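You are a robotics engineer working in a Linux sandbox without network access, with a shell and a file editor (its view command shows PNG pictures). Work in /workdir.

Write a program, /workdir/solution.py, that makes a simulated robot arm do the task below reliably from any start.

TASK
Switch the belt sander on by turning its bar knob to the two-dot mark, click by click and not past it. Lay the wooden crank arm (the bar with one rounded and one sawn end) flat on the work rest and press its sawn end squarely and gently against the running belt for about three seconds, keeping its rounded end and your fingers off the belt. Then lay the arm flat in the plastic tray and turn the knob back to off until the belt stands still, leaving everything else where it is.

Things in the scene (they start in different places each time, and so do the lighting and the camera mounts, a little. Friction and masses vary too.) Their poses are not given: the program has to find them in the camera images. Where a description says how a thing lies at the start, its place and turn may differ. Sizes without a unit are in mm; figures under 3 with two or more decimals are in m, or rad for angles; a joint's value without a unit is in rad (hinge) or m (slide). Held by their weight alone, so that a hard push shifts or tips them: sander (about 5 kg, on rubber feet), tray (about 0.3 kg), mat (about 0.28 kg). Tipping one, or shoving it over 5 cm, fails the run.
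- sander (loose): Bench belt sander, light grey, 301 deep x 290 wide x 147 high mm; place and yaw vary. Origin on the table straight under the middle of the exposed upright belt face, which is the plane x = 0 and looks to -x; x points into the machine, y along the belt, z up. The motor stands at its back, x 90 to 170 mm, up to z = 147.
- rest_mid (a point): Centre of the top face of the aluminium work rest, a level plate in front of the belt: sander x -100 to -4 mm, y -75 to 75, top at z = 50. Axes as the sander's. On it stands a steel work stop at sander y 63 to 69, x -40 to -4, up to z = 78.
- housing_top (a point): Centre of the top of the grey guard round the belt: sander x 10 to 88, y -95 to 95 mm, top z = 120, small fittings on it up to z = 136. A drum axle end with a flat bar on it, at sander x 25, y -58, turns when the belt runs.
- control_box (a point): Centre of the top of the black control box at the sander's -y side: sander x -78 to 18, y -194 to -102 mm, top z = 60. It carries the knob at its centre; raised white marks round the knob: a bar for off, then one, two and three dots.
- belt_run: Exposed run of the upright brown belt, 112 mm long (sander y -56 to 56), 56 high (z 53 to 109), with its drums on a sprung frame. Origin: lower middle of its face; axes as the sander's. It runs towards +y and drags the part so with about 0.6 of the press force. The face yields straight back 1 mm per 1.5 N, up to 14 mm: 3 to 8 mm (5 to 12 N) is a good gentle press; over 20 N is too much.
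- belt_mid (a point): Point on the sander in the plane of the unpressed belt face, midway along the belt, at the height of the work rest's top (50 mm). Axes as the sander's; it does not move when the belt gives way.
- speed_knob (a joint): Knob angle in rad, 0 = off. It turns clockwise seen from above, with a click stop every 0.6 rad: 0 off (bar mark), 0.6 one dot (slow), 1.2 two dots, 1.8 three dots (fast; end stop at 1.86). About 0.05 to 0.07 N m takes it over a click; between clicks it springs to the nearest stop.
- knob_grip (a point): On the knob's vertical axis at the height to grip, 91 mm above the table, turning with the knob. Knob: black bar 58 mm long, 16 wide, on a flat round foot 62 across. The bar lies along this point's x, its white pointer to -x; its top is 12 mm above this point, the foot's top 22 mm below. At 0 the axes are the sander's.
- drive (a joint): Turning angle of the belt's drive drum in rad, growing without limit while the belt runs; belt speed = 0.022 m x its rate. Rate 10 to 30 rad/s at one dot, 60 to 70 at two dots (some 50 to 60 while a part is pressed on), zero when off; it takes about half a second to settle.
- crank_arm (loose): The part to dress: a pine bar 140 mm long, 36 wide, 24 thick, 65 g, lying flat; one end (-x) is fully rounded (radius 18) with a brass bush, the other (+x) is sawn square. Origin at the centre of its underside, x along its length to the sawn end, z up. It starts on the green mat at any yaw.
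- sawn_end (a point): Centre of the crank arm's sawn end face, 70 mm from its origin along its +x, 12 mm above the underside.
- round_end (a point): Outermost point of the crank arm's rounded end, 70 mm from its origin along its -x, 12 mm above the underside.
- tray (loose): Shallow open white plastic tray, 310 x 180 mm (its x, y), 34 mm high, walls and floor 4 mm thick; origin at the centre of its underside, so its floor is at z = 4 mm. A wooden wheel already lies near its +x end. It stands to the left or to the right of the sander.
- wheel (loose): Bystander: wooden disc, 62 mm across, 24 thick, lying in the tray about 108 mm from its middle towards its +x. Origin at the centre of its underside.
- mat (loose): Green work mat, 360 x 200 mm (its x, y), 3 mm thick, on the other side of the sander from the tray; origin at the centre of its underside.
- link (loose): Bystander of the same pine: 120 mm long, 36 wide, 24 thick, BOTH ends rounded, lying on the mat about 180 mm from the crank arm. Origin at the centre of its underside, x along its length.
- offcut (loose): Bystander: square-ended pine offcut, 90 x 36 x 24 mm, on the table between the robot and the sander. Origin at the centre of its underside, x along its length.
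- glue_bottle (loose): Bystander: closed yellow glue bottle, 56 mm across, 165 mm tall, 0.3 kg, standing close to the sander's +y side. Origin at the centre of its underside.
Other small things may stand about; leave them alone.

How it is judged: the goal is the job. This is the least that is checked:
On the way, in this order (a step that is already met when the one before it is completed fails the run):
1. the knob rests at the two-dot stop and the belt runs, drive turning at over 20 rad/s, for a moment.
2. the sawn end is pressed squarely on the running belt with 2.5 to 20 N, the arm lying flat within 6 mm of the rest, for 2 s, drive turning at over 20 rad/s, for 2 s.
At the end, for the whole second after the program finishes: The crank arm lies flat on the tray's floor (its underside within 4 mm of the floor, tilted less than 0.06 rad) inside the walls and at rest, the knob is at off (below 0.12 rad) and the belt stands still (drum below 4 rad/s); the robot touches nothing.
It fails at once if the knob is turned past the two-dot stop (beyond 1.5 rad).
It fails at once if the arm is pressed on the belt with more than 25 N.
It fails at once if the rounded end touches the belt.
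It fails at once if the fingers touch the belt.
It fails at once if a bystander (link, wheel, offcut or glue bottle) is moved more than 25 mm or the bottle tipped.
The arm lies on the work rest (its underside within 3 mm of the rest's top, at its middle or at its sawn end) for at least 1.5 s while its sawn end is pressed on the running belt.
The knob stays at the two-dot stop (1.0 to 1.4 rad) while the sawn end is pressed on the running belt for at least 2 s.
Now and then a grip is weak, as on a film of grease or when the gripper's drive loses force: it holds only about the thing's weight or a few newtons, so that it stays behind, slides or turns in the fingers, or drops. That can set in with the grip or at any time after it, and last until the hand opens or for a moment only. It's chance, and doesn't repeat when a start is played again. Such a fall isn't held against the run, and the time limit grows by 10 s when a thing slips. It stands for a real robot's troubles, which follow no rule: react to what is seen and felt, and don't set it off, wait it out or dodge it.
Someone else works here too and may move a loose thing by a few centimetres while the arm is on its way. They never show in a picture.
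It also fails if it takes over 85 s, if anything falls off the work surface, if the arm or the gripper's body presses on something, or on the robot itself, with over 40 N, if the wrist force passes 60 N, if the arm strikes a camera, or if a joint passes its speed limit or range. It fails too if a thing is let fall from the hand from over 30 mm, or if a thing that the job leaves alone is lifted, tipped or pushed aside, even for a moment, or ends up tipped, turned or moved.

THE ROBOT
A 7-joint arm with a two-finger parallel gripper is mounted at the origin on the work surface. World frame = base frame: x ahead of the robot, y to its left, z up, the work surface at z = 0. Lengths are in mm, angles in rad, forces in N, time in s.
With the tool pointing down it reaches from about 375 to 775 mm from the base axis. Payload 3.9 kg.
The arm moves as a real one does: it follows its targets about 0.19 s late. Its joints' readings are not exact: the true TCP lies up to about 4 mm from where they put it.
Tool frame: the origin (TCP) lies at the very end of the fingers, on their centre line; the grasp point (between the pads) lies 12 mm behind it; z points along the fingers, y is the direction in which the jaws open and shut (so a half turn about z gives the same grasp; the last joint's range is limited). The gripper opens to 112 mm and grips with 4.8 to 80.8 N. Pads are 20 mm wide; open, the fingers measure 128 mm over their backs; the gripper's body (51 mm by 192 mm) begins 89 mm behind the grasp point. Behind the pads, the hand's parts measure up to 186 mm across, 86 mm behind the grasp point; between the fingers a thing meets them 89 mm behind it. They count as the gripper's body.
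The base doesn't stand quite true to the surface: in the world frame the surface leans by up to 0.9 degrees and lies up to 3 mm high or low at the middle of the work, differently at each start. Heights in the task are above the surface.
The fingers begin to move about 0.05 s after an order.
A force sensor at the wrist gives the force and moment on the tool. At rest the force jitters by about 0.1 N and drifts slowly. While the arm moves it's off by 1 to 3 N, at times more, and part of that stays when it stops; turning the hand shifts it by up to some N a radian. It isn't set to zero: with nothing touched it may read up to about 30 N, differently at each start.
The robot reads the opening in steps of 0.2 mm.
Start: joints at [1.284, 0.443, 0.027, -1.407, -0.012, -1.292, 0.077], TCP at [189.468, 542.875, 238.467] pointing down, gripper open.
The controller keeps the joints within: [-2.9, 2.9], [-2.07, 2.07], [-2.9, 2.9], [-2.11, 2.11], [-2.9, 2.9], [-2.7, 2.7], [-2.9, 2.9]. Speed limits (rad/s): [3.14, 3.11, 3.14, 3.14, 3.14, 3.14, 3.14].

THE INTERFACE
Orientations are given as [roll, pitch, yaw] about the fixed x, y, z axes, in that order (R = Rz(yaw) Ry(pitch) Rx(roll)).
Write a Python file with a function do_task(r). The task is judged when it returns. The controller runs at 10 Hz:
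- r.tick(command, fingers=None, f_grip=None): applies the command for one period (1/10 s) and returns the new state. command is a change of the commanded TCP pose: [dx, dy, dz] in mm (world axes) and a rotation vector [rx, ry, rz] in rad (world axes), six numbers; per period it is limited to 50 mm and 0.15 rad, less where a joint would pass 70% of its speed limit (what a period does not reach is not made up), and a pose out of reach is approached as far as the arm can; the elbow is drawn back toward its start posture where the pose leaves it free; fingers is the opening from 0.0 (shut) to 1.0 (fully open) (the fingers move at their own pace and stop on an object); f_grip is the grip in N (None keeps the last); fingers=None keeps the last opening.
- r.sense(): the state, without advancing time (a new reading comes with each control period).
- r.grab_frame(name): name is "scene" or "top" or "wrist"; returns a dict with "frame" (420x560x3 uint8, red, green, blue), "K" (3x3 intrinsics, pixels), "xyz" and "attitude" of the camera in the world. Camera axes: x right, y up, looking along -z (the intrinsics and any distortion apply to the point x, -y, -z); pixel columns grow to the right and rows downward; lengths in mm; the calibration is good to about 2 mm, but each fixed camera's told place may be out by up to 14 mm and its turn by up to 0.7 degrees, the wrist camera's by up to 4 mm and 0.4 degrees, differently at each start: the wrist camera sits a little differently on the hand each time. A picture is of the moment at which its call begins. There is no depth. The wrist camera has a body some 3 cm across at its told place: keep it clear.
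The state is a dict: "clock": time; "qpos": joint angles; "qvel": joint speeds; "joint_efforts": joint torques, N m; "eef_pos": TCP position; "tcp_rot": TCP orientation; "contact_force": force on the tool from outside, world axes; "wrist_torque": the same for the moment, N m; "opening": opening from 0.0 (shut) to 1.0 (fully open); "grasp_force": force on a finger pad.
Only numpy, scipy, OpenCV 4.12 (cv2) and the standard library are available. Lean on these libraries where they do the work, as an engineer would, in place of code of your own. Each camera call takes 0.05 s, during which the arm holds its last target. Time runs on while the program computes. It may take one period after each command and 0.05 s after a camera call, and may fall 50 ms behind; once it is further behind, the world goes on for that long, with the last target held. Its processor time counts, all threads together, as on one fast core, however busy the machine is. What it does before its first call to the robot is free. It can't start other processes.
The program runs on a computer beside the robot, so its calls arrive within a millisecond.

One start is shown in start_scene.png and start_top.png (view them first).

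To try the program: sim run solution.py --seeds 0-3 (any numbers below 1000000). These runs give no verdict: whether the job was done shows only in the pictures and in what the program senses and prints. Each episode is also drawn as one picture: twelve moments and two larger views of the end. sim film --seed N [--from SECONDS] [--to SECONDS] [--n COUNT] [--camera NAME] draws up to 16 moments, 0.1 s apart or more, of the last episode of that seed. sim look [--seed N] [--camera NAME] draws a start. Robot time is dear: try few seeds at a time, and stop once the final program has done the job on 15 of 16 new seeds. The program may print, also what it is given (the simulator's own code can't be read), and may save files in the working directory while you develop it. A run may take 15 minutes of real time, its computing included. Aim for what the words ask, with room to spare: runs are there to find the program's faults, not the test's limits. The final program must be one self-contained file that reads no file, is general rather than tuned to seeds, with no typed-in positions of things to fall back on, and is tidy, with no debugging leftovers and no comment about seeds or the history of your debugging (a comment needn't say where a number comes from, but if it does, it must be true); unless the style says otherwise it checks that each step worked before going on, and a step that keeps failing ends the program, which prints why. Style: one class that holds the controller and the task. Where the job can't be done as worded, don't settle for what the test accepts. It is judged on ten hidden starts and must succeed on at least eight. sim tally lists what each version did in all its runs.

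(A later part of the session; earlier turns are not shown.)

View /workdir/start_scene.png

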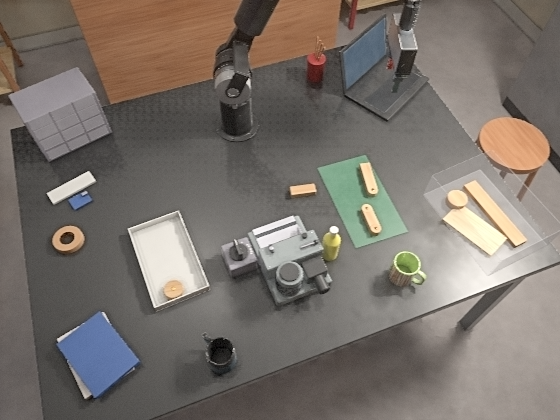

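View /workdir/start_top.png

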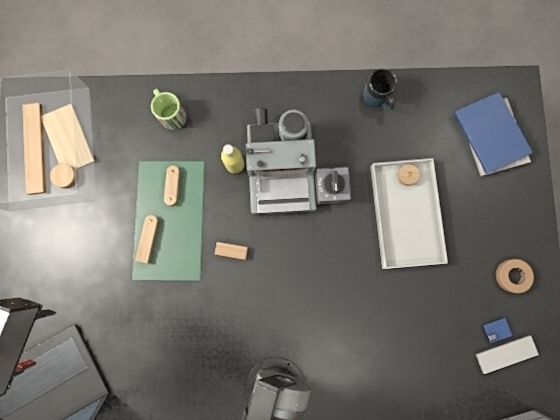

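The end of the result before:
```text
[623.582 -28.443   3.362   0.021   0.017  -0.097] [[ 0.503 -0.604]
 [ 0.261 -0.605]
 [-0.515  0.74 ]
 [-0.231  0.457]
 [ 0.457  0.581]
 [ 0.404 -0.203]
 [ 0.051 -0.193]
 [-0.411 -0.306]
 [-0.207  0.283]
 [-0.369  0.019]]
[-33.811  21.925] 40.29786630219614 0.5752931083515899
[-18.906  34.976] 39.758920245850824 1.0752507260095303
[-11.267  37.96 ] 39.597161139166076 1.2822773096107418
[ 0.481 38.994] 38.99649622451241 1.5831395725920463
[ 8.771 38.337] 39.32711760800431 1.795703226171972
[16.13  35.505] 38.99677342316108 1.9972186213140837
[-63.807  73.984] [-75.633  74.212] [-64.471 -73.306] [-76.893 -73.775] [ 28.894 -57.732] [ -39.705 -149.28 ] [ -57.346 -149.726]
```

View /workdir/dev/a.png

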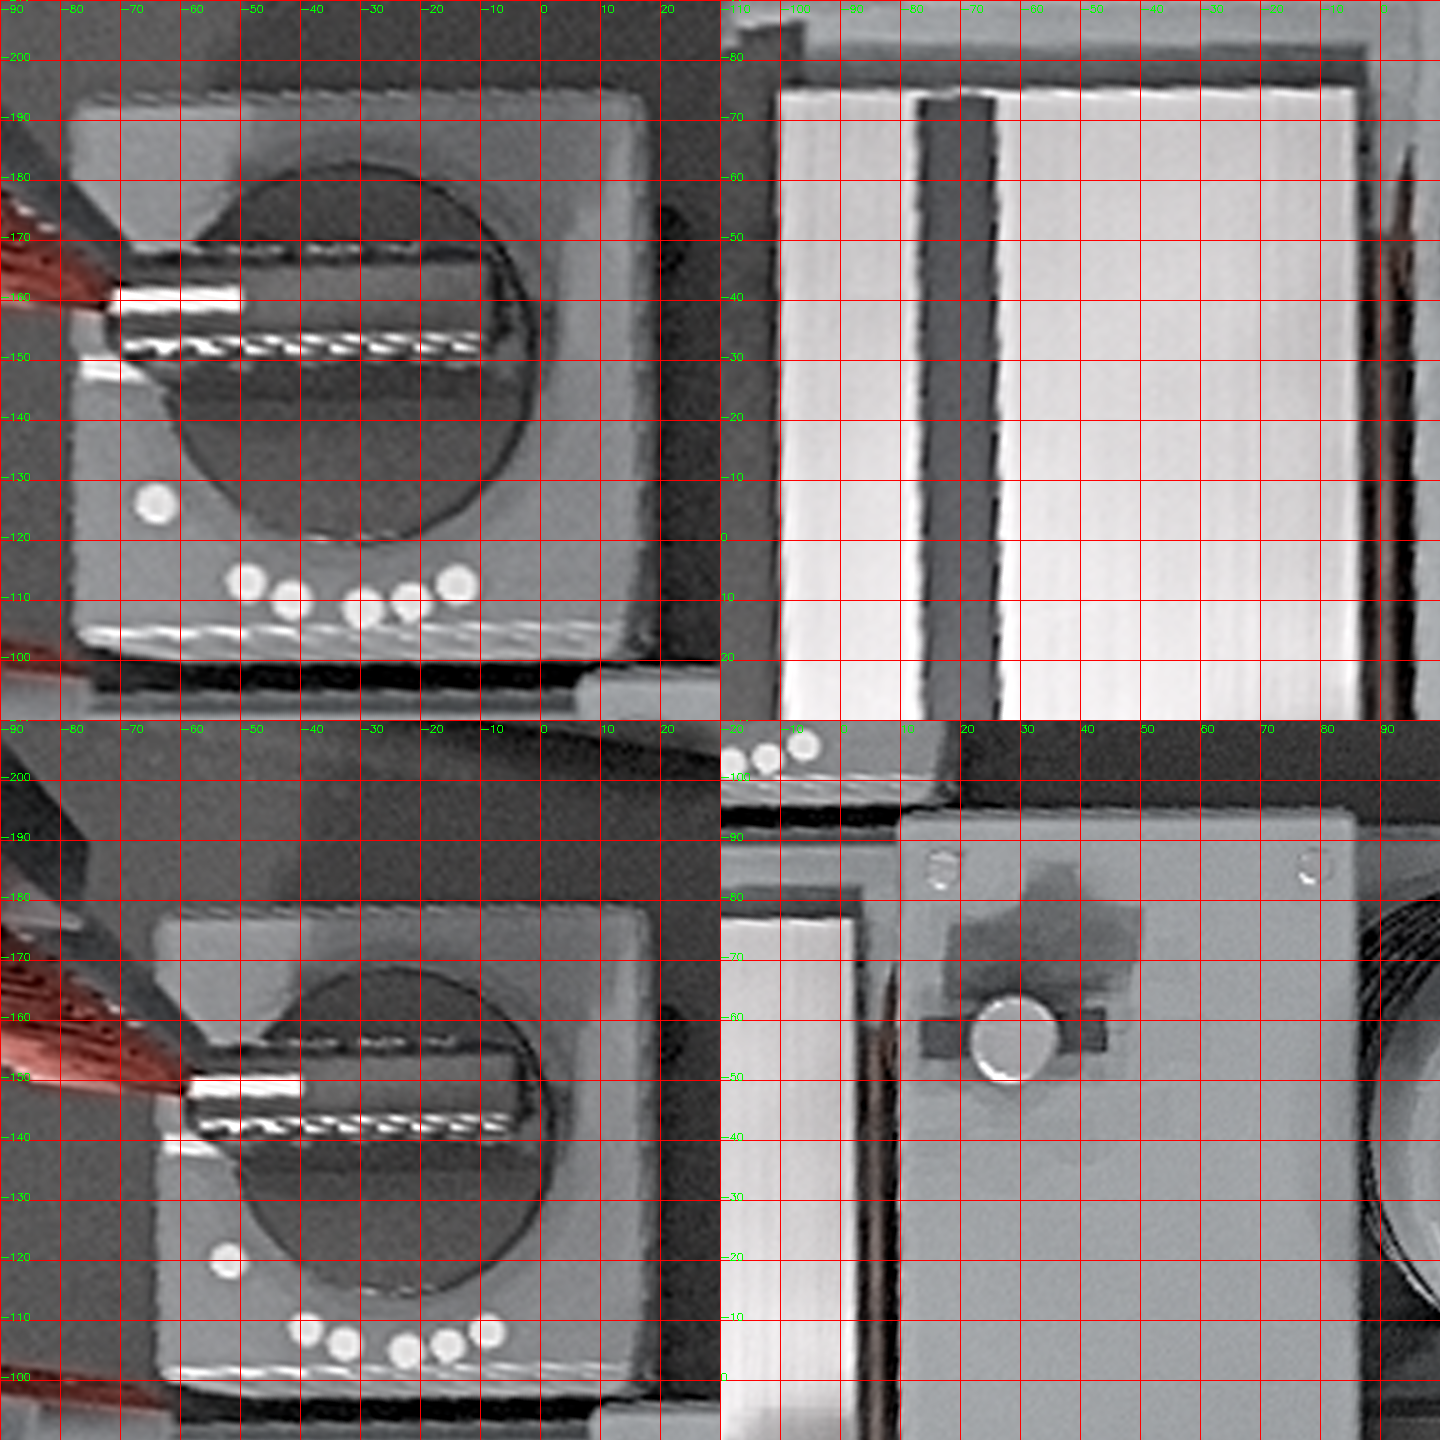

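```bash
cd /workdir; cat > solution.py <<'E'
"""Dress the sawn end of a crank arm on a belt sander, then put it in the tray.

Things are found by fitting edge models of them to the camera images: roughly
with the top camera, then closely with the wrist camera just before each contact.
Units are mm, rad, N and s. A pose is [x, y, z, roll, pitch, yaw]; a hand pose is
[x, y, z, yaw], with the tool pointing down.
"""
from types import SimpleNamespace

import cv2
import numpy as np
from numpy.lib.stride_tricks import sliding_window_view
from scipy.optimize import least_squares
from scipy.spatial.transform import Rotation

# Robot
PERIOD = 0.1
MAX_OPENING = 112.0
MIN_RADIUS = 392.0          # free moves keep this far from the base axis
MAX_TWIST = 2.8             # hand yaw against the arm's bearing
BUMP_FORCE = 22.0
WRIST_ROWS = 290            # the gripper's body hides the picture below this row

# Sander, in its own frame
REST_Z = 50.0
KNOB = np.array([-30.0, -148.0])
KNOB_TOP = 103.0
AXLE = np.array([27.0, -58.0])
CLICK = 0.6
OFF, TWO_DOTS = 0, 2
BELT_STIFFNESS = 1.5

# Job
CRANK_WIDTH = 36.0
GRASP_HEIGHT = 7.0          # finger tips above the crank's underside
GRASP_OPENING = 62.0
CRANK_GRIP, KNOB_GRIP = 55.0, 14.0
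PRESS_FORCE, PRESS_TIME = 8.0, 3.0
BELT_GAP = 12.0             # sawn end to belt while the crank is laid down or lifted
TRAY_FLOOR = 4.0


class CrankDresser:
    """Controller and task. A step that goes wrong raises RuntimeError and is tried again."""

    def __init__(self, robot):
        self.build_models()
        self.robot = robot
        self.state = robot.sense()
        self.target = np.r_[self.state["eef_pos"], self.state["tcp_rot"][2]]
        self.mount_shift = np.zeros(3)      # wrist camera's true place less its told place
        self.sander = self.tray = self.crank = self.bottle = None
        self.free_end = None                # sign of the tray's x where the wheel is not
        self.wood = np.empty((0, 3))        # tops of the other wooden things near the crank
        self.grip = None                    # held crank's [x, y, z, yaw] from the hand
        self.first_grip = None              # the same when the fingers closed
        self.slipped = False
        self.dropped = False

    # ------------------------------------------------------------------ task

    def run(self):
        if not self.attempt("survey", self.survey):
            return
        done = (self.attempt("switch on", lambda: self.set_knob(TWO_DOTS))
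                and self.attempt("sand", self.sand, tries=6)
                and self.attempt("put away", self.put_away, tries=5))
        if not done and self.grip is not None:
            self.attempt("set down", self.set_down, tries=2)
        off = self.grip is None and self.attempt("switch off", lambda: self.set_knob(OFF))
        print("Job done." if done and off else "Job NOT done.")

    def attempt(self, name, step, tries=4):
        for _ in range(tries):
            try:
                step()
                print(f"{self.state['clock']:5.1f} s  {name}: done")
                return True
            except RuntimeError as trouble:
                print(f"{self.state['clock']:5.1f} s  {name}: {trouble}")
                self.hold(1)
        print(f"Giving up: '{name}' failed {tries} times.")
        return False

    def survey(self):
        """Calibrate the wrist camera on the finger pads and find everything roughly."""
        view = self.look("wrist", mask_hand=False)
        tcp = np.r_[self.state["eef_pos"], 0, 0, self.hand()[3]]
        pads, support = self.fit(view, self.pad_model, tcp, [4, 4, 3, 0, 0, 0.005], (9, 5, 3))
        if support.mean() < 0.5:
            raise RuntimeError("the finger pads are not seen")
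        self.mount_shift += (tcp[:3] - pads[:3]) @ view.R

        view = self.look("top")
        self.sander = self.find_in_reach(view, self.sander_model, "sander", 300)
        self.tray = self.find_in_reach(view, self.tray_model, "tray", 520)
        self.bottle = self.find_bottle(view)
        wood = self.relative(self.tray, self.mask_points(view, self.wood_mask(view), 28))
        wheel = wood[(np.abs(wood[:, :2]) < [155, 90]).all(axis=1)]
        self.free_end = -np.sign(wheel[:, 0].mean()) if len(wheel) else -1.0
        self.crank = self.find_crank(view, self.mat_region(view))

    def set_knob(self, wanted):
        """Turn the knob to a click stop and see that knob and belt have followed."""
        click = self.inspect_knob()
        if click != wanted:
            self.turn_knob(click, wanted)
            click = self.inspect_knob()
        if click != wanted:
            raise RuntimeError(f"the knob stands at click {click}, not {wanted}")
        if self.belt_runs() != (wanted != OFF):
            raise RuntimeError("the belt has not followed the knob")

    def inspect_knob(self):
        """Look down on the control box and return the click stop that the pointer shows."""
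        self.set_fingers(100)
        self.travel(self.over(self.sander, [KNOB[0], KNOB[1] + 15, 165]))
        view = self.locate_sander()
        angles = np.arange(-0.3, 2.1, 0.02)[:, None]
        radii = np.arange(12, 27, 2.0)

        def stripe(aside):
            x = KNOB[0] - radii * np.cos(angles) + aside * np.sin(angles)
            y = KNOB[1] + radii * np.sin(angles) + aside * np.cos(angles)
            points = self.place(self.sander, np.dstack([x, y, np.full_like(x, KNOB_TOP)]))
            return self.sample(view.grey, self.project(view, points))

        contrast = (stripe(0) - np.maximum(stripe(-4), stripe(4))).mean(axis=1)
        if contrast.max() < 15:
            raise RuntimeError("the knob's pointer is not seen")
        return int(round(angles[contrast.argmax(), 0] / CLICK))

    def turn_knob(self, click, wanted):
        def at_knob(height, stop):
            return self.over(self.sander, [*KNOB, height], -CLICK * stop)

        self.set_fingers(72)
        self.move(at_knob(KNOB_TOP + 18, click))
        self.locate_sander(strict=False)
        self.move(at_knob(KNOB_TOP + 14, click), at_knob(81, click), speed=120)
        try:
            self.close_on(16, KNOB_GRIP, "the knob's bar")
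            while click != wanted:
                click += 1 if wanted > click else -1
                self.move(at_knob(81, click), turn_rate=1.0, trim=False)
        finally:
            self.release(72)
            self.move(self.target + [0, 0, 45, 0], wait=False)

    def belt_runs(self):
        """True if the flat bar on the drum axle changes between pictures."""
        turn = np.linspace(0, 2 * np.pi, 48, endpoint=False)[:, None]
        radii = np.array([10.0, 12.0, 14.0])
        ring = np.dstack([AXLE[0] + radii * np.cos(turn), AXLE[1] + radii * np.sin(turn),
                          np.full((48, 3), 127.0)])
        shots = []
        for pause in (0, 0, 1, 2):
            self.hold(pause)
            view = self.look("wrist")
            shots.append(self.sample(view.grey, self.project(view, self.place(self.sander, ring))))
        change = np.ptp(np.mean(shots, axis=2), axis=0).max()
        return bool(change > 0.2 * np.median(shots))

    def sand(self):
        """Lay the crank on the work rest and press its sawn end on the belt."""
        if self.grip is None:
            self.locate_crank()
            self.pick()
        if self.support_under(self.hand()) < self.sander[2] + REST_Z / 2:
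            self.lift()
            self.travel(self.carrying(self.sander, [-125, 0, REST_Z + 30]), room=36)
        self.locate_sander()
        self.check_grip()
        start = [-70 - BELT_GAP, 0, REST_Z]
        over_rest = self.carrying(self.sander, start) + [0, 0, self.landing_margin() + 2, 0]
        self.move(np.r_[over_rest[:2], max(over_rest[2], self.target[2] - 25), over_rest[3]],
                  over_rest, speed=150)
        self.locate_sander()
        self.check_grip()
        self.touch_down(self.carrying(self.sander, start))
        self.check_grip()
        if self.slipped:
            self.let_go()
            raise RuntimeError("the crank shifted in the fingers, so it was laid down")
        self.press()

    def press(self):
        """Feed the crank along the rest, hold the press force, and draw it back."""
        into, along, _ = self.rotation(self.sander).T
        into = np.r_[into[:2], 0]
        laid = self.target.copy()
        zero, feed, rise = self.free_force, 0.0, 0.0
        pressed, drag = [], []
        try:
            for _ in range(100):
                force = self.state["contact_force"] - zero
                push = -force @ into
                depth = self.relative(self.sander, self.place(self.held_pose(), [70, 0, 12]))[0]
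                if push > 18:
                    raise RuntimeError(f"the press force rose to {push:.0f} N")
                if (depth > push / BELT_STIFFNESS + 6 or depth > 12
                        or abs(self.opening() - CRANK_WIDTH) > 3):
                    self.slipped = True
                    raise RuntimeError("the crank gives way in the fingers")
                if push > 0.5 * PRESS_FORCE and depth > 0:
                    pressed.append(push)
                    drag.append(force @ along)
                else:
                    pressed, drag = [], []
                if len(pressed) * PERIOD >= PRESS_TIME:
                    break
                feed += 2.0 if feed < BELT_GAP - 3 else np.clip(0.17 * (PRESS_FORCE - push), -1, 1)
                rise = np.clip(rise + 0.01 * (force[2] - 2.5), -0.8, 1.5)
                self.step(laid + np.r_[feed * into + [0, 0, rise], 0])
            else:
                raise RuntimeError("the press force did not hold steady")
        finally:
            if self.grip is not None:
                self.move(laid + np.r_[max(feed - 16, 0) * into + [0, 0, 2], 0], speed=60,
                          trim=False)
        print(f"pressed with {np.mean(pressed):.1f} N, belt drag {np.mean(drag):.1f} N")
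        if np.mean(drag) < 0.15 * np.mean(pressed):
            raise RuntimeError("no drag was felt from the belt")

    def put_away(self):
        """Lay the crank in the free half of the tray and see that it lies there."""
        if self.grip is None:
            self.locate_crank()
            if self.crank_in_tray():
                return
            self.pick()
        self.lift()
        self.travel(self.carrying(self.tray, [0, 0, 110]))
        self.tray, _ = self.locate(self.tray_model, self.tray, "tray")
        self.check_grip()
        spot = self.carrying(self.tray, [52 * self.free_end, 0, TRAY_FLOOR])
        margin = self.landing_margin()
        self.move(spot + [0, 0, 55 + margin, 0], spot + [0, 0, margin + 2, 0], speed=180)
        self.touch_down(spot)
        self.let_go()
        self.locate_crank()
        if not self.crank_in_tray():
            raise RuntimeError("the crank does not lie inside the tray")

    def crank_in_tray(self):
        corners = [[x, y, 0] for x in (-70, 70) for y in (-18, 18)]
        corners = self.relative(self.tray, self.place(self.crank, corners))
        return bool((np.abs(corners - [0, 0, TRAY_FLOOR]) < [153, 88, 9]).all())

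    # ---------------------------------------------------------- crank handling

    def locate_crank(self):
        """Look down on the crank, searching with the fixed cameras if it was lost."""
        self.set_fingers(MAX_OPENING)
        if self.dropped:
            self.search_dropped_crank()
        hand = self.over(self.crank, [0, 0, 125])
        hand[3] = self.reachable_yaw(hand)
        hand[:2] -= 12 * self.heading(hand[3])
        self.travel(hand)
        view = self.look("wrist")
        self.dropped = True
        self.crank = self.find_crank(view, self.disc_region(view, self.crank, 110))
        self.dropped = False
        wood = self.mask_points(view, self.wood_mask(view), self.crank[2] + 24)[::12]
        local = np.abs(self.relative(self.crank, wood)[:, :2])
        self.wood = wood[(local > [84, 30]).any(axis=1) & (local < 200).all(axis=1)]

    def search_dropped_crank(self):
        last = self.crank
        for swing in (0.0, 0.7):
            if swing:
                bearing = self.bearing(last)
                bearing -= swing * np.sign(bearing)
                self.travel(np.r_[520 * self.heading(bearing), 220, bearing])
            else:
                self.move(np.r_[self.target[:2], max(self.target[2], 200), self.target[3]])
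            for camera in ("wrist", "top", "scene"):
                view = self.look(camera)
                try:
                    self.crank = self.find_crank(view, self.disc_region(view, last, 300))
                    return
                except RuntimeError:
                    continue
        raise RuntimeError("the crank is not seen by any camera")

    def pick(self):
        """Grasp the crank with the hand's x towards its sawn end, turning it first if need be."""
        for _ in range(2):
            twist = self.wrap(self.crank[5] - self.bearing(self.crank))
            if abs(twist) <= MAX_TWIST + 0.08:
                return self.grasp(self.bearing(self.crank) + twist)
            self.grasp(self.bearing(self.crank) + self.wrap(twist + np.pi))
            turned = [self.target + [0, 0, 0, side * (MAX_TWIST - 0.15) - twist
                                     if side * twist > 0 else
                                     self.wrap(side * (MAX_TWIST - 0.15) - twist)]
                      for side in (np.sign(twist), -np.sign(twist))]
            down = max(turned, key=lambda hand: min(self.clearance([hand], self.wood), 20))
            self.move(self.target + [0, 0, 8, 0], down + [0, 0, 8, 0], down + [0, 0, 4, 0],
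                      speed=60)
            self.touch_down(down)
            self.let_go()
            self.locate_crank()
        raise RuntimeError("the crank could not be turned into the wrist's range")

    def grasp(self, yaw):
        def at_crank(along, height):
            hand = self.over(self.crank, [along, 0, GRASP_HEIGHT + height])
            hand[3] = yaw + self.wrap(2 * (hand[3] - yaw)) / 2
            return hand

        self.set_fingers(GRASP_OPENING)
        obstacles = self.obstacles(rest=False)
        room = {along: self.clearance([at_crank(along, 0)], obstacles, GRASP_OPENING)
                for along in (0, 12, -12, 24, -24, 36)}
        along = max(room, key=lambda a: min(room[a], 8))
        if room[along] <= 0:
            raise RuntimeError("there is no room for the hand at the crank")
        hover = at_crank(along, 40)
        self.move(np.r_[hover[:2], max(self.target[2] - 30, hover[2]), hover[3]], hover)
        seen = self.crank
        self.crank, support = self.fit(self.look("wrist"), self.crank_model, seen,
                                       [4, 4, 1, 0, 0, 0.04], (8, 4, 2))
        if np.nanmin(support) < 0.5 or np.linalg.norm(self.crank[:2] - seen[:2]) > 8:
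            self.crank = seen
            raise RuntimeError("the crank is no longer where it was seen")
        self.move(at_crank(along, 34), at_crank(along, 0), speed=120)
        try:
            self.close_on(CRANK_WIDTH, CRANK_GRIP, "the crank")
        except RuntimeError:
            self.release(GRASP_OPENING)
            raise
        hand = self.hand()
        self.grip = np.r_[self.relative(self.as_pose(hand), self.crank[:3]),
                          self.wrap(self.crank[5] - hand[3])]
        self.grip[1] = 0
        self.grip[3] = np.pi * round(self.grip[3] / np.pi)
        self.first_grip = self.see_grip()
        self.slipped = False

    def see_grip(self):
        """The held crank's place from the hand as the wrist camera sees it, or None."""
        view = self.look("wrist")
        pose, support = self.fit(view, self.crank_model, self.held_pose(),
                                 [10, 2, 8, 0, 0, 0.05], (16, 8, 3, 2))
        if np.nanmin(support) < 0.5:
            return None
        hand = self.hand()
        return np.r_[self.relative(self.as_pose(hand), pose[:3]), self.wrap(pose[5] - hand[3])]

    def check_grip(self):
        """Compare the crank in the fingers with how it was grasped, and follow any slip."""
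        now = self.see_grip()
        if now is None or self.first_grip is None:
            self.slipped = True
            return
        shift = now - self.first_grip
        shift[3] = self.wrap(shift[3])
        if (np.abs(shift) > [3, 3, 3.5, 0.04]).any():
            self.slipped = True
            self.grip[[0, 1, 3]] = now[[0, 1, 3]]

    def landing_margin(self):
        """How far above its place the crank may meet a surface."""
        return 20.0 if self.slipped else 3.5

    def lift(self):
        """Raise the crank from where it was lying; if it has slipped, lay it back."""
        if self.hand()[2] + self.grip[2] - self.support_under(self.hand()) > 20:
            return
        down = self.target.copy()
        self.move(down + [0, 0, 28, 0], speed=120)
        self.check_grip()
        if self.slipped:
            self.set_down()
            raise RuntimeError("the crank shifted in the fingers, so it was laid back")

    def set_down(self):
        """Lay the crank on whatever is under the hand and let go."""
        hand = self.target.copy()
        hand[2] = self.support_under(hand) - self.grip[2]
        self.touch_down(hand)
        self.let_go()

    def let_go(self):
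        self.crank = self.held_pose()
        self.crank[2] = self.support_under(self.crank)
        self.grip = None
        self.release(GRASP_OPENING)
        self.move(self.target + [0, 0, 45, 0], wait=False)

    def support_under(self, point):
        """Height of the surface under a point: the work rest, or about the mat or tray floor."""
        x, y, _ = self.relative(self.sander, point[:3])
        on_rest = -112 < x < 0 and abs(y) < 75
        return self.sander[2] + (REST_Z if on_rest else 3.0)

    def held_pose(self):
        hand = self.hand()
        return np.r_[self.place(self.as_pose(hand), self.grip[:3]), 0, 0, hand[3] + self.grip[3]]

    def carrying(self, frame, point):
        """Hand pose that puts the held crank's origin at a point of a frame, along its x."""
        hand = self.over(frame, point, -self.grip[3])
        hand[:3] -= self.rotation(self.as_pose(hand)) @ self.grip[:3]
        return hand

    def reachable_yaw(self, hand):
        bearing = self.bearing(hand)
        twist = self.wrap(hand[3] - bearing)
        return bearing + (twist if abs(twist) <= MAX_TWIST + 0.08 else self.wrap(twist + np.pi))

    # ---------------------------------------------------------------- motion

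    def hand(self):
        yaw = self.target[3] + self.wrap(self.state["tcp_rot"][2] - self.target[3])
        return np.r_[self.state["eef_pos"], yaw]

    def opening(self):
        return self.state["opening"] * MAX_OPENING

    def set_fingers(self, opening, force=None):
        self.state = self.robot.tick(np.zeros(6), opening / MAX_OPENING, force)

    def step(self, target):
        """One control period towards a hand pose, watching that a held crank is still there."""
        change = target - self.target
        self.state = self.robot.tick([*change[:3], 0, 0, change[3]])
        self.target = np.array(target)
        if self.grip is not None and self.opening() < CRANK_WIDTH - 14:
            self.crank = self.held_pose()
            self.crank[2] = self.support_under(self.crank)
            self.grip, self.dropped = None, True
            raise RuntimeError("the crank has left the fingers")

    def hold(self, periods):
        for _ in range(periods):
            self.state = self.robot.tick(np.zeros(6))

    def move(self, *waypoints, speed=380.0, turn_rate=1.4, wait=True, trim=True):
        """Follow a smoothed path through hand poses, backing off if the hand meets something."""
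        points = np.array([self.target, *waypoints])
        legs = np.diff(points, axis=0)
        twist = legs[:, 3] - np.diff(np.arctan2(points[:, 1], points[:, 0]))
        times = np.max([np.linalg.norm(legs[:, :3], axis=1) / speed,
                        np.abs(legs[:, 3]) / turn_rate, np.abs(twist) / 1.7], axis=0)
        times = np.r_[0, np.cumsum(times + 1e-6)]
        count = int(np.ceil(times[-1] / PERIOD))
        window = 4 if count > 8 else 3 if count > 3 else 2
        clock = np.arange(2 - window, count + window) * times[-1] / count
        path = np.column_stack([np.interp(clock, times, column) for column in points.T])
        zero, trail = self.state["contact_force"], [self.hand()] * 3
        for pose in sliding_window_view(path, window, axis=0).mean(axis=2):
            self.step(pose)
            trail.append(self.hand())
            force = self.state["contact_force"]
            if np.linalg.norm(force - zero) > BUMP_FORCE:
                self.step(trail[-3])
                self.hold(3)
                raise RuntimeError("the hand met something on its way")
            zero = zero + 0.05 * (force - zero)
        if wait:
            self.settle(trim)

    def settle(self, trim):
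        """Wait for the arm to arrive, and make up for any command that it could not follow."""
        for _ in range(3):
            for waited in range(8):
                before = self.hand()
                self.step(self.target)
                if waited and (np.abs(self.hand() - before) < [0.8, 0.8, 0.8, 0.01]).all():
                    break
            miss = self.target[:3] - self.state["eef_pos"]
            turn = (Rotation.from_euler("xyz", [np.pi, 0, self.target[3]])
                    * Rotation.from_euler("xyz", self.state["tcp_rot"]).inv()).as_rotvec()
            if not trim or (np.linalg.norm(miss) < 4 and np.linalg.norm(turn) < 0.015):
                return
            self.state = self.robot.tick(np.r_[miss, turn])

    def travel(self, goal, room=24.0):
        """Go to a hand pose, or as near above it as is clear, by the lowest clear route."""
        goal = np.array(goal)
        goal[:2] *= max(1, MIN_RADIUS / np.hypot(*goal[:2]))
        obstacles = self.obstacles()
        while self.clearance([goal], obstacles) < room and goal[2] < 220:
            goal[2] += 8
        start = self.target
        share = np.linspace(0, 1, 17)
        ends = np.array([[np.hypot(*p[:2]), self.bearing(p), p[3]] for p in (start, goal)])
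        radius, bearing, yaw = (ends[0] + share[:, None] * (ends[1] - ends[0])).T
        routes = []
        for pull in (0, 40, 90, 160) if abs(bearing[-1] - bearing[0]) > 0.25 else (0,):
            bowed = np.maximum(radius - pull * np.sin(np.pi * share), np.minimum(radius, MIN_RADIUS))
            routes.append(np.column_stack([bowed * np.cos(bearing), bowed * np.sin(bearing),
                                           np.zeros_like(yaw), yaw]))
        lowest = goal[2] if self.grip is not None else max(goal[2], min(start[2], 200))
        for height in np.arange(lowest, 260, 15):
            clear = [route for route in routes
                     if self.clearance(route + [0, 0, height, 0], obstacles) >= 22]
            if clear:
                break
        route = (clear or routes)[0] + [0, 0, height, 0]
        route[:, 2] = np.maximum(height, start[2] + share * (height - start[2]))
        self.move(*route, goal, speed=380.0 if self.grip is None else 300.0)

    def touch_down(self, place):
        """Lower the held crank to a hand pose's height, by feel, until it rests lightly."""
        above = np.r_[place[:2], place[2] + self.landing_margin(), place[3]]
        if self.target[2] > above[2] + 3 or np.abs(self.target - above)[:2].max() > 1.5:
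            self.move(above, speed=100)
        readings = []
        for _ in range(2):
            self.step(self.target)
            readings.append(self.state["contact_force"])
        self.free_force = np.mean(readings, axis=0)
        pace = 0.9 if self.slipped else 0.5
        while self.target[2] > place[2] - 10:
            self.step(np.r_[above[:2], self.target[2] - pace, above[3]])
            if self.state["contact_force"][2] - self.free_force[2] > 2.5:
                self.step(self.target + [0, 0, 1.9 * pace, 0])
                return
        self.slipped = True

    def close_on(self, width, force, name):
        self.set_fingers(0, force)
        for _ in range(12):
            before = self.opening()
            self.hold(1)
            if before - self.opening() < 0.3:
                break
        if abs(self.opening() - width) > 4:
            raise RuntimeError(f"the fingers closed to {self.opening():.0f} mm, not on {name}")

    def release(self, opening):
        self.set_fingers(opening, 30.0)
        for _ in range(10):
            if self.opening() > opening - 12:
                return
            self.hold(1)

    def obstacles(self, rest=True):
        """What stands on the table, as points on the things' tops."""
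        columns = self.sander_columns
        columns = columns if rest else columns[columns[:, 2] != REST_Z]
        return np.vstack([self.place(self.sander, columns), self.place(self.tray, self.tray_columns),
                          self.place(self.bottle, self.bottle_columns), self.wood])

    def clearance(self, hands, tops, opening=MAX_OPENING):
        """Least distance between the hand, with what it holds, and things standing under tops."""
        if not len(tops):
            return np.inf
        opening = opening if self.grip is None else CRANK_WIDTH
        finger = opening / 2 + 4
        # Boxes as centre x, centre y, half length, half width and underside, from the TCP.
        boxes = [(0, finger, 10, 5, 0), (0, -finger, 10, 5, 0),
                 (0, 0, 17, finger + 20, 60), (0, 0, 26, 96, 98)]
        if self.grip is not None:
            boxes.append((self.grip[0], 0, 70, 18, self.grip[2]))
        hands = np.asarray(hands)[:, :, None]
        dx, dy, dz = (hands[:, i] - tops[:, i] for i in range(3))
        cos, sin = np.cos(hands[:, 3]), np.sin(hands[:, 3])
        x, y = -dx * cos - dy * sin, dx * sin - dy * cos
        return np.sqrt(min((np.maximum(np.abs(x - cx) - hx, 0) ** 2
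                            + np.maximum(np.abs(y - cy) - hy, 0) ** 2
                            + np.maximum(dz + under, 0) ** 2).min()
                           for cx, cy, hx, hy, under in boxes))

    # ------------------------------------------------------------ perception

    def look(self, camera, mask_hand=True):
        shot = self.robot.grab_frame(camera)
        axes = Rotation.from_euler("xyz", shot["attitude"]).as_matrix() * [1, -1, -1]
        smooth = cv2.GaussianBlur(shot["frame"].astype(np.float32), (5, 5), 0.7)
        red, green, blue = cv2.split(smooth)
        view = SimpleNamespace(
            rgb=shot["frame"], K=np.asarray(shot["K"]), R=axes, place=np.array(shot["xyz"], float),
            grey=cv2.cvtColor(smooth, cv2.COLOR_RGB2GRAY), warm=red - blue, red=red - green,
            free=np.pad(np.ones(np.subtract(red.shape, 8), np.uint8), 4))
        view.beside_crank = view.free
        if camera == "wrist":
            view.place += axes @ self.mount_shift
            view.free[WRIST_ROWS:] = 0
            hand, gap = self.as_pose(self.hand()), self.opening() / 2
            for side in (-1, 1) if mask_hand else ():
                self.hide(view, view.free, hand, (-11, 11), side * np.r_[gap - 1, gap + 10], (-1, 70))
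                self.hide(view, view.free, hand, (-18, 18), side * np.r_[gap, gap + 24], (62, 100))
            if self.grip is not None:
                view.beside_crank = view.free.copy()
                self.hide(view, view.beside_crank, self.held_pose(), (-74, 74), (-20, 20), (0, 24))
        return view

    def hide(self, view, mask, pose, xs, ys, zs):
        """Blank a box, and a few pixels round it, in a mask."""
        corners = [[x, y, z] for x in xs for y in ys for z in zs]
        hull = cv2.convexHull(np.int32(np.round(self.project(view, self.place(pose, corners)))))
        cv2.fillConvexPoly(mask, hull, 0)
        cv2.polylines(mask, [hull], True, 0, 5)

    def locate_sander(self, strict=True):
        first = self.sander_is_rough
        rough = self.sander
        self.sander, view = self.locate(self.sander_model, self.sander, "sander", strict)
        if first:
            # The top camera's error at the sander also holds for the things beside it.
            self.sander_is_rough = False
            for pose in (self.bottle, self.tray, self.crank):
                pose[:3] += np.clip(self.sander[:3] - rough[:3], -25, 25)
        return view

    def locate(self, model, guess, name, strict=True):
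        """Fit a thing in the wrist picture, allowing for its having been moved."""
        for rise in (0, 70) if strict else (0,):
            if rise:
                self.move(self.target + [0, 0, rise, 0])
            view = self.look("wrist")
            for searched in (False, True):
                start = self.search(view, model, guess, (64, 64), 0.24, 2.0) if searched else guess
                pose, support = self.fit(view, model, start, [6, 6, 4, 0.004, 0.004, 0.04], (5, 3, 2))
                if self.is_pinned(model, support):
                    return pose, view
        raise RuntimeError(f"the {name} is not seen where it should be")

    @staticmethod
    def is_pinned(model, support):
        """True if most visible edges were found, among them some across x and some across y."""
        found = np.nan_to_num(support) > 0.6
        return bool(found.sum() >= 0.6 * np.isfinite(support).sum()
                    and (found & model.fixes_x).any() and (found & model.fixes_y).any())

    def find_in_reach(self, view, model, name, half_width):
        """Search the table in front of the robot for a thing."""
        start = self.search(view, model, np.array([540.0, 0, 0, 0, 0, 0]), (260, half_width), 0.42, 5.0)
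        pose, support = self.fit(view, model, start, [10, 10, 2, 0, 0, 0.1], (3, 2))
        if not self.is_pinned(model, support):
            raise RuntimeError(f"the {name} is not seen")
        return pose

    def find_bottle(self, view):
        yellow = cv2.inRange(cv2.cvtColor(view.rgb, cv2.COLOR_RGB2HSV), (23, 90, 70), (35, 255, 255))
        points = self.mask_points(view, yellow, 75)
        points = points[np.linalg.norm(points - self.place(self.sander, [0, 150, 75]), axis=1) < 130]
        if len(points) < 40:
            raise RuntimeError("the glue bottle is not seen")
        return np.r_[np.median(points[:, :2], axis=0), 0, 0, 0, 0]

    def find_crank(self, view, region):
        """The wooden thing in an image region whose outline fits the crank's, sawn end included."""
        mask = self.wood_mask(view) & region
        count, labels = cv2.connectedComponents(mask)
        best, best_score = None, 0.0
        for label in np.flatnonzero(np.bincount(labels.ravel(), minlength=count) > 80)[1:]:
            blob = labels == label
            height = self.support_under(self.mask_points(view, blob, 40).mean(axis=0))
            points = self.mask_points(view, blob, height + 16)[:, :2].astype(np.float32)
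            centre, size, angle = cv2.minAreaRect(points)
            if max(size) < 100:
                continue
            yaw = np.radians(angle) + (np.pi / 2 if size[1] > size[0] else 0)
            single = max(size) < 160 and min(size) < 58
            for flip in (0, np.pi):
                start = np.r_[centre, height, 0, 0, yaw + flip]
                start = self.search(view, self.crank_model, start, *(
                    ((12, 12), 0.06) if single else ((80, 80), np.pi / 2)), 2.0 if single else 4.0)
                pose, support = self.fit(view, self.crank_model, start, [8, 8, 3, 0, 0, 0.1], (4, 2))
                support = np.nan_to_num(support)
                score = support.mean() + support.min()
                if support.min() > 0.4 and score > best_score:
                    best, best_score = pose, score
        if best is None:
            raise RuntimeError("the crank is not seen")
        return best

    @staticmethod
    def wood_mask(view):
        mask = cv2.inRange(cv2.cvtColor(view.rgb, cv2.COLOR_RGB2HSV), (8, 40, 90), (22, 175, 255))
        return cv2.morphologyEx(mask & view.free, cv2.MORPH_OPEN, np.ones((3, 3), np.uint8))

    @staticmethod
    def mat_region(view):
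        green = cv2.inRange(cv2.cvtColor(view.rgb, cv2.COLOR_RGB2HSV), (55, 35, 40), (90, 255, 255))
        outlines, _ = cv2.findContours(green, cv2.RETR_EXTERNAL, cv2.CHAIN_APPROX_SIMPLE)
        if not outlines:
            raise RuntimeError("the mat is not seen")
        hull = cv2.convexHull(max(outlines, key=cv2.contourArea))
        return cv2.dilate(cv2.fillConvexPoly(np.zeros_like(green), hull, 1), np.ones((31, 31)))

    def disc_region(self, view, pose, radius):
        turn = np.linspace(0, 2 * np.pi, 16)
        rim = pose[:3] + (radius + 40) * np.column_stack([np.cos(turn), np.sin(turn), 0 * turn])
        return cv2.fillConvexPoly(np.zeros_like(view.free), np.int32(self.project(view, rim)), 1)

    def mask_points(self, view, mask, height):
        """Where the pixels of a mask lie, if they are at the given height."""
        rows, columns = np.nonzero(mask)
        rays = np.column_stack([columns, rows, np.ones_like(rows)]) @ np.linalg.inv(view.K).T @ view.R.T
        return view.place + rays * ((height - view.place[2]) / rays[:, 2:])

    def outline(self, view, model, pose):
        """A model's edge points as seen from the camera: a side that faces it shows its foot."""
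        facing = ((self.relative(pose, view.place) - model.points) * model.normals).sum(axis=1) > 0
        return model.points - np.outer(facing, [0, 0, model.skirt])

    def search(self, view, model, guess, reach, turn, cell):
        """Slide and turn a model over top-down views of its edges' planes; return the best pose."""
        extent = np.ceil(np.hypot(*model.points[:, :2].T).max() / cell) + 1
        span = np.ceil(np.divide(reach, cell))
        half = (span + extent).astype(int)
        heights = np.unique(np.r_[model.points[:, 2], model.points[:, 2] - model.skirt])
        free = view.free if model is self.crank_model else view.beside_crank
        layers = []
        for height in heights:
            plane = np.array([[cell, 0, guess[0] - cell * half[0]], [0, cell, guess[1] - cell * half[1]],
                              [0, 0, guess[2] + height]]) - np.outer(view.place, [0, 0, 1])
            image, seen = (cv2.warpPerspective(source, view.K @ view.R.T @ plane, tuple(2 * half + 1),
                                               flags=cv2.INTER_LINEAR | cv2.WARP_INVERSE_MAP)
                           for source in (getattr(view, model.channel), free))
            image = cv2.GaussianBlur(image, (5, 5), 0.8)
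            fall = -np.array([cv2.Sobel(image, -1, 1, 0), cv2.Sobel(image, -1, 0, 1)])
            layers.append(fall * seen / (np.hypot(*fall) + 50))
        windows = sliding_window_view(np.array(layers), tuple((2 * span[::-1] + 1).astype(int)), axis=(2, 3))
        steps = int(np.ceil(turn * extent / 1.6))
        best, best_score = None, -np.inf
        for yaw in guess[5] + np.linspace(-turn, turn, 2 * steps + 1):
            pose = np.r_[guess[:3], 0, 0, yaw]
            points = self.outline(view, model, pose)[::model.stride]
            axes = self.rotation(pose)[:2, :2]
            column, row = np.round(points[:, :2] @ axes.T / cell + extent).astype(int).T
            normals = np.float32(model.normals[::model.stride, :2] @ axes.T)
            score = np.tensordot(normals, windows[np.searchsorted(heights, points[:, 2]), :, row, column])
            if score.max() > best_score:
                row, column = np.unravel_index(score.argmax(), score.shape)
                pose[:2] += cell * (np.array([column, row]) - span)
                best, best_score = pose, score.max()
        return best

    def fit(self, view, model, start, spread, reaches):
        """Pull a model's edges on to the image's edges.

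        spread is how far each pose value may plausibly be off (0 fixes it) and reaches how many
        pixels to look on each pass. Returns the pose and, for each edge, the share of its visible
        points that were found (nan for a hidden edge).
        """
        image = getattr(view, model.channel)
        free = view.free if model is self.crank_model else view.beside_crank
        basis = np.diag(spread)[np.flatnonzero(spread)]
        change = np.zeros(len(basis))
        for reach in reaches:
            pose = start + change @ basis
            points = self.outline(view, model, pose)
            pixels, ahead, outside = (self.project(view, self.place(pose, points + nudge))
                                      for nudge in (0, model.tangents, model.normals))
            across = (ahead - pixels)[:, ::-1] * [1, -1]
            across *= (np.sign((across * (outside - pixels)).sum(axis=1))
                       / np.linalg.norm(across, axis=1))[:, None]
            offsets = np.arange(-reach - 1, reach + 1.1, 0.5)
            profile = self.sample(image, pixels[:, None] + offsets[:, None] * across[:, None])
            fall = profile[:, :-2] - profile[:, 2:]
            peak = 1 + (fall[:, 1:-1] * np.exp(-0.5 * (offsets[2:-2] / reach) ** 2)).argmax(axis=1)
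            left, top, right = (fall[np.arange(len(peak)), peak + i] for i in (-1, 0, 1))
            offset = offsets[peak + 1] + np.clip(
                0.25 * (right - left) / np.maximum(2 * top - left - right, 1e-3), -0.25, 0.25)
            visible = self.sample(free, pixels[:, None])[:, 0] > 0
            found = visible & (top > model.contrast)
            edges = pixels + offset[:, None] * across

            def misses(change):
                now = self.project(view, self.place(start + change @ basis, points))
                return ((now - edges) * across).sum(axis=1) * found

            change = least_squares(lambda c: np.r_[misses(c), 0.3 * c], change, loss="cauchy",
                                   f_scale=0.25 * reach, max_nfev=6).x
        good = np.bincount(model.edge, found & (np.abs(misses(change)) < 1.0))
        shown = np.bincount(model.edge, visible)
        return start + change @ basis, np.where(shown >= 4, good / np.maximum(shown, 1), np.nan)

    @staticmethod
    def project(view, points):
        rays = (points - view.place) @ view.R @ view.K.T
        return rays[..., :2] / rays[..., 2:]

    @staticmethod
    def sample(image, pixels):
        return cv2.remap(image, np.float32(pixels), None, cv2.INTER_LINEAR)

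    # ---------------------------------------------------------------- models

    def build_models(self):
        """Edge models, each edge drawn with its brighter side on the left, and obstacle tops."""
        def line(a, b, count):
            a, b = np.array(a, float), np.array(b, float)
            share = (np.arange(count)[:, None] + 1) / (count + 1)
            return a + share * (b - a), np.tile((b - a) / np.linalg.norm(b - a), (count, 1))

        def arc(x, y, z, radius, first, last, count):
            turn = first + (np.arange(count) + 0.5) / count * (last - first)
            cos, sin, zero = np.cos(turn), np.sin(turn), 0 * turn
            return (np.column_stack([x + radius * cos, y + radius * sin, z + zero]),
                    np.sign(last - first) * np.column_stack([-sin, cos, zero]))

        def rectangle(x0, x1, y0, y1, z, pitch):
            corners = np.array([[x0, y0, z], [x1, y0, z], [x1, y1, z], [x0, y1, z]])
            return [line(a, b, int(np.linalg.norm(b - a) / pitch))
                    for a, b in zip(corners, np.roll(corners, -1, axis=0))]

        def model(edges, channel, contrast, skirt=0.0, stride=1, normals=None):
            points, tangents = (np.vstack(part) for part in zip(*edges))
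            spans = np.array([np.abs(t).mean(axis=0) for _, t in edges])
            return SimpleNamespace(
                points=points, tangents=tangents, channel=channel, contrast=contrast, skirt=skirt,
                normals=np.cross(tangents, [0, 0, 1]) if normals is None else normals, stride=stride,
                edge=np.repeat(np.arange(len(edges)), [len(p) for p, _ in edges]),
                fixes_x=spans[:, 1] > 0.5, fixes_y=spans[:, 0] > 0.5)

        def block(x0, x1, y0, y1, z):
            xs, ys = (np.linspace(a, b, int((b - a) / 22) + 2) for a, b in ((x0, x1), (y0, y1)))
            return [[x, y, z] for x in xs for y in ys]

        guard = rectangle(10, 88, -95, 95, 120, 6)
        rest = rectangle(-100, -4, -75, 75, REST_Z, 6)
        slot = [line([-76, -70, REST_Z], [-76, 70, REST_Z], 22),
                line([-64, 70, REST_Z], [-64, -70, REST_Z], 22)]
        foot = [arc(*KNOB, 69, 31, turn, turn - np.pi / 2, 10) for turn in np.arange(4) * np.pi / 2]
        dots = [arc(KNOB[0] - 40 * np.cos(a), KNOB[1] + 40 * np.sin(a), 61, 3.2, 0, 2 * np.pi, 8)
                for a in (0.6, 1.1, 1.3, 1.6, 1.8, 2.0)]
        self.sander_model = model(guard + rest + slot + foot + dots, "grey", 3.0, stride=3)
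        self.sander_is_rough = True
        self.tray_model = model(rectangle(-155, 155, -90, 90, 34, 8), "grey", 6.0, skirt=34, stride=2)
        self.crank_model = model(
            [line([-52, -18, 24], [70, -18, 24], 24), line([-52, 18, 24], [70, 18, 24], 24)[::1],
             line([70, -19, 24], [70, 19, 24], 10), arc(-52, 0, 24, 18, np.pi / 2, 1.5 * np.pi, 12)],
            "warm", 3.0, skirt=24)
        flipped = self.crank_model.edge == 1
        self.crank_model.tangents[flipped] *= -1
        self.crank_model.normals[flipped] *= -1

        # The open pads' inner faces, from the hand pose: tip edge, near edge and far edge.
        pad_edges, pad_normals = [], []
        for y in (-MAX_OPENING / 2, MAX_OPENING / 2):
            back = y + 2.0 * np.sign(y)
            pad_edges += [line([-7, y, 0], [7, y, 0], 10), line([10, back, 5], [10, back, 45], 14),
                          line([-10, y, 4], [-10, y, 28], 10)]
            pad_normals += [[0, 0, -1]] * 10 + [[1, 0, 0]] * 14 + [[-1, 0, 0]] * 10
        self.pad_model = model(pad_edges, "red", 3.0, normals=np.array(pad_normals, float))

        self.sander_columns = np.array(
            block(-100, -4, -90, 90, REST_Z) + block(-40, -4, 63, 69, 78) + block(0, 10, -70, 70, 109)
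            + block(10, 88, -95, 95, 136) + block(90, 190, -95, 95, 147)
            + block(-78, 18, -194, -102, 60) + block(-55, -5, -173, -123, KNOB_TOP), float)
        self.tray_columns = np.vstack([points for points, _ in rectangle(-153, 153, -88, 88, 34, 12)])
        self.bottle_columns = np.vstack([arc(0, 0, 130, 28, 0, 2 * np.pi, 12)[0],
                                         arc(0, 0, 165, 16, 0, 2 * np.pi, 8)[0]])

    # -------------------------------------------------------------- geometry

    @staticmethod
    def rotation(pose):
        return Rotation.from_euler("xyz", pose[3:]).as_matrix()

    def place(self, pose, points):
        return np.asarray(points, float) @ self.rotation(pose).T + pose[:3]

    def relative(self, pose, points):
        return (points - pose[:3]) @ self.rotation(pose)

    def over(self, frame, point, turn=0.0):
        """Hand pose at a point of a frame, turned from the frame's x."""
        return np.r_[self.place(frame, point), frame[5] + turn]

    @staticmethod
    def as_pose(hand):
        return np.r_[hand[:3], 0, 0, hand[3]]

    @staticmethod
    def heading(yaw):
        return np.array([np.cos(yaw), np.sin(yaw)])

    @staticmethod
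    def bearing(point):
        return np.arctan2(point[1], point[0])

    @staticmethod
    def wrap(angle):
        return (angle + np.pi) % (2 * np.pi) - np.pi


def do_task(r):
    CrankDresser(r).run()
E
cat > dev/off.py <<'E'
import sys,pickle,time,cv2,numpy as np
sys.path.insert(0,'/workdir')
from solution import *
np.set_printoptions(suppress=True,precision=3,linewidth=170)
cv2.setNumThreads(1)
class Fake:
    def __init__(s,frames): s.f=frames; s.cur={'wrist':frames[2],'top':frames[1],'scene':frames[0]}
    def sense(s): return s.cur['wrist']['s']
    def grab_frame(s,n): return s.cur[n]
    def tick(s,*a): return s.sense()
def draw(c,view,items,k=2):
    a=cv2.resize(view.rgb[...,::-1],None,fx=k,fy=k,interpolation=cv2.INTER_CUBIC).copy()
    m=cv2.resize(view.beside_crank,None,fx=k,fy=k,interpolation=0)==0; a[m]=a[m]//2+np.uint8([60,0,0])
    for model,pose in items:
        for p in c.project(view,c.place(pose,c.outline(view,model,pose))): cv2.circle(a,tuple(np.int32(np.clip((p+.5)*k,-1e4,1e4))),1,(0,255,0),-1)
    return a
def setw(c,f):
    c.robot.cur['wrist']=f; c.state=f['s']; c.target=np.r_[f['s']['eef_pos'],f['s']['tcp_rot'][2]]
E
cat > dev/t1.py <<'E'
from off import *
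ims=[]
for t in ['3549','951','266']:
    fr=pickle.load(open(f'/workdir/dev/d_{t}.pkl','rb'))[0]
    c=CrankDresser(Fake(fr)); t0=time.process_time(); c.survey(); print(t,time.process_time()-t0,'mount',c.mount_shift,'\n S',c.sander,'T',c.tray,'\n C',c.crank,'B',c.bottle,c.free_end)
    row=[draw(c,c.look('top'),[(c.sander_model,c.sander),(c.tray_model,c.tray),(c.crank_model,c.crank)])[100:700,200:1000]]
    for i in (4,5,6):
        setw(c,fr[i]); v=c.look('wrist'); t0=time.process_time()
        st=c.search(v,c.sander_model,c.sander,(64,64),.24,2.) if i==4 else c.sander; t1=time.process_time()
        p,s=c.fit(v,c.sander_model,st,[6,6,4,.004,.004,.04],(5,3,2)); c.sander=p
        print(i,p,'knob',c.place(p,[*KNOB,91]),s.round(1),round(t1-t0,3),round(time.process_time()-t1,3))
        if i==5: row.append(draw(c,v,[(c.sander_model,p)])[:600,100:1000])
    setw(c,fr[3]); v=c.look('wrist'); t0=time.process_time()
    try: print('crank',c.find_crank(v,c.disc_region(v,c.crank,110)),time.process_time()-t0)
    except RuntimeError as e: print(e)
    setw(c,fr[7]); t0=time.process_time(); print('tray',c.locate(c.tray_model,c.tray,'t',False)[0],time.process_time()-t0)
    ims.append(np.hstack(row))
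cv2.imwrite('/workdir/dev/m.png',np.vstack(ims))
E
cd dev; OMP_NUM_THREADS=1 OPENBLAS_NUM_THREADS=1 python3 t1.py
```

```text
3549 0.28198163200000004 mount [-0.463 -2.644  3.087] 
 S [636.016 -33.769   2.927   0.      0.     -0.128] T [ 525.43  -377.695    6.926    0.       0.       0.035] 
 C [ 675.647  355.026 -139.868    0.       0.       2.811] B [664.331  99.034   0.      0.      0.      0.   ] -1.0
4 [627.681 -28.613   0.031   0.01    0.002  -0.101] knob [ 582.976 -173.762   89.575] [1.  0.9 1.  0.9 0.9 1.  1.  1.  1.  1.  0.3 0.6 0.6 0.3 1.  1.  1.  1.  1.  1. ] 0.039 0.023
5 [626.206 -28.898   1.305   0.016   0.005  -0.101] knob [ 581.763 -174.6     90.079] [1.  1.  0.9 0.9 1.  0.9 0.5 1.  1.  1.  1.  1.  0.7 0.9 1.  1.  1.  1.  1.  1. ] 0.0 0.019
6 [627.035 -29.526  -0.279  -0.012   0.002  -0.098] knob [ 582.994 -172.826   92.513] [1.  1.  nan 1.  1.  1.  nan nan nan nan 0.9 0.6 0.2 0.8 1.  1.  1.  0.9 1.  1. ] 0.0 0.024
the crank is not seen
tray [ 522.636 -376.241   -0.843    0.016    0.001    0.06 ] 0.026824114000000066
951 0.259971736 mount [ 3.086 -2.101  2.812] 
 S [478.036  86.813  -1.354   0.      0.      0.103] T [ 376.233 -308.113    1.297    0.       0.      -0.015] 
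 C [499.628 384.716   0.542   0.      0.      1.34 ] B [508.866 222.641   0.      0.      0.      0.   ] -1.0
4 [485.224  70.368  -1.904  -0.001   0.025   0.123] knob [475.933 -79.799  90.012] [1.  0.1 0.8 0.9 0.9 0.1 nan nan nan 1.  nan 0.6 0.7 nan 1.  1.  1.  1.  1.  1. ] 0.038 0.027
5 [494.113  67.992   5.259  -0.004  -0.014   0.085] knob [475.571 -81.753  96.46 ] [0.8 0.5 nan nan nan 0.1 nan nan nan nan nan nan nan nan nan nan nan nan nan 1. ] 0.0 0.022
6 [494.113  67.992   5.259  -0.004  -0.014   0.085] knob [475.571 -81.753  96.46 ] [nan nan nan nan nan nan nan nan nan nan nan nan nan nan nan nan nan nan nan nan] 0.0 0.006
crank [506.504 370.089   3.389   0.      0.      4.494] 0.03342720600000004
tray [ 377.807 -314.015    1.652   -0.       0.001   -0.008] 0.01959499099999995
266 0.2598326449999999 mount [-0.281 -2.975  1.856] 
 S [606.626  58.676   9.153   0.      0.     -0.104] T [ 508.151 -295.128   11.574    0.       0.      -0.092] 
 C [421.343 407.325   9.813   0.      0.      0.522] B [574.184 195.608   0.      0.      0.      0.   ] -1.0
4 [593.623  59.164  -2.577   0.008   0.004  -0.087] knob [551.141 -86.406  87.365] [0.9 1.  1.  0.9 0.9 0.9 0.4 1.  1.  1.  0.9 0.8 0.9 0.6 1.  1.  1.  1.  1.  1. ] 0.042 0.023
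5 [593.698  58.605  -1.228  -0.001   0.     -0.085] knob [551.284 -86.214  89.95 ] [1.  1.  nan 0.8 1.  0.1 0.5 1.  0.8 1.  0.8 0.5 0.6 0.5 1.  1.  1.  0.8 0.9 1. ] 0.0 0.021
6 [593.466  57.529  -2.018  -0.001   0.     -0.085] knob [551.09  -87.307  89.151] [nan nan nan nan nan nan nan nan nan nan 0.8 nan nan nan nan nan nan nan nan nan] 0.0 0.025
the crank is not seen
tray [ 493.801 -294.843   11.348   -0.      -0.      -0.081] 0.060356079000000395
```

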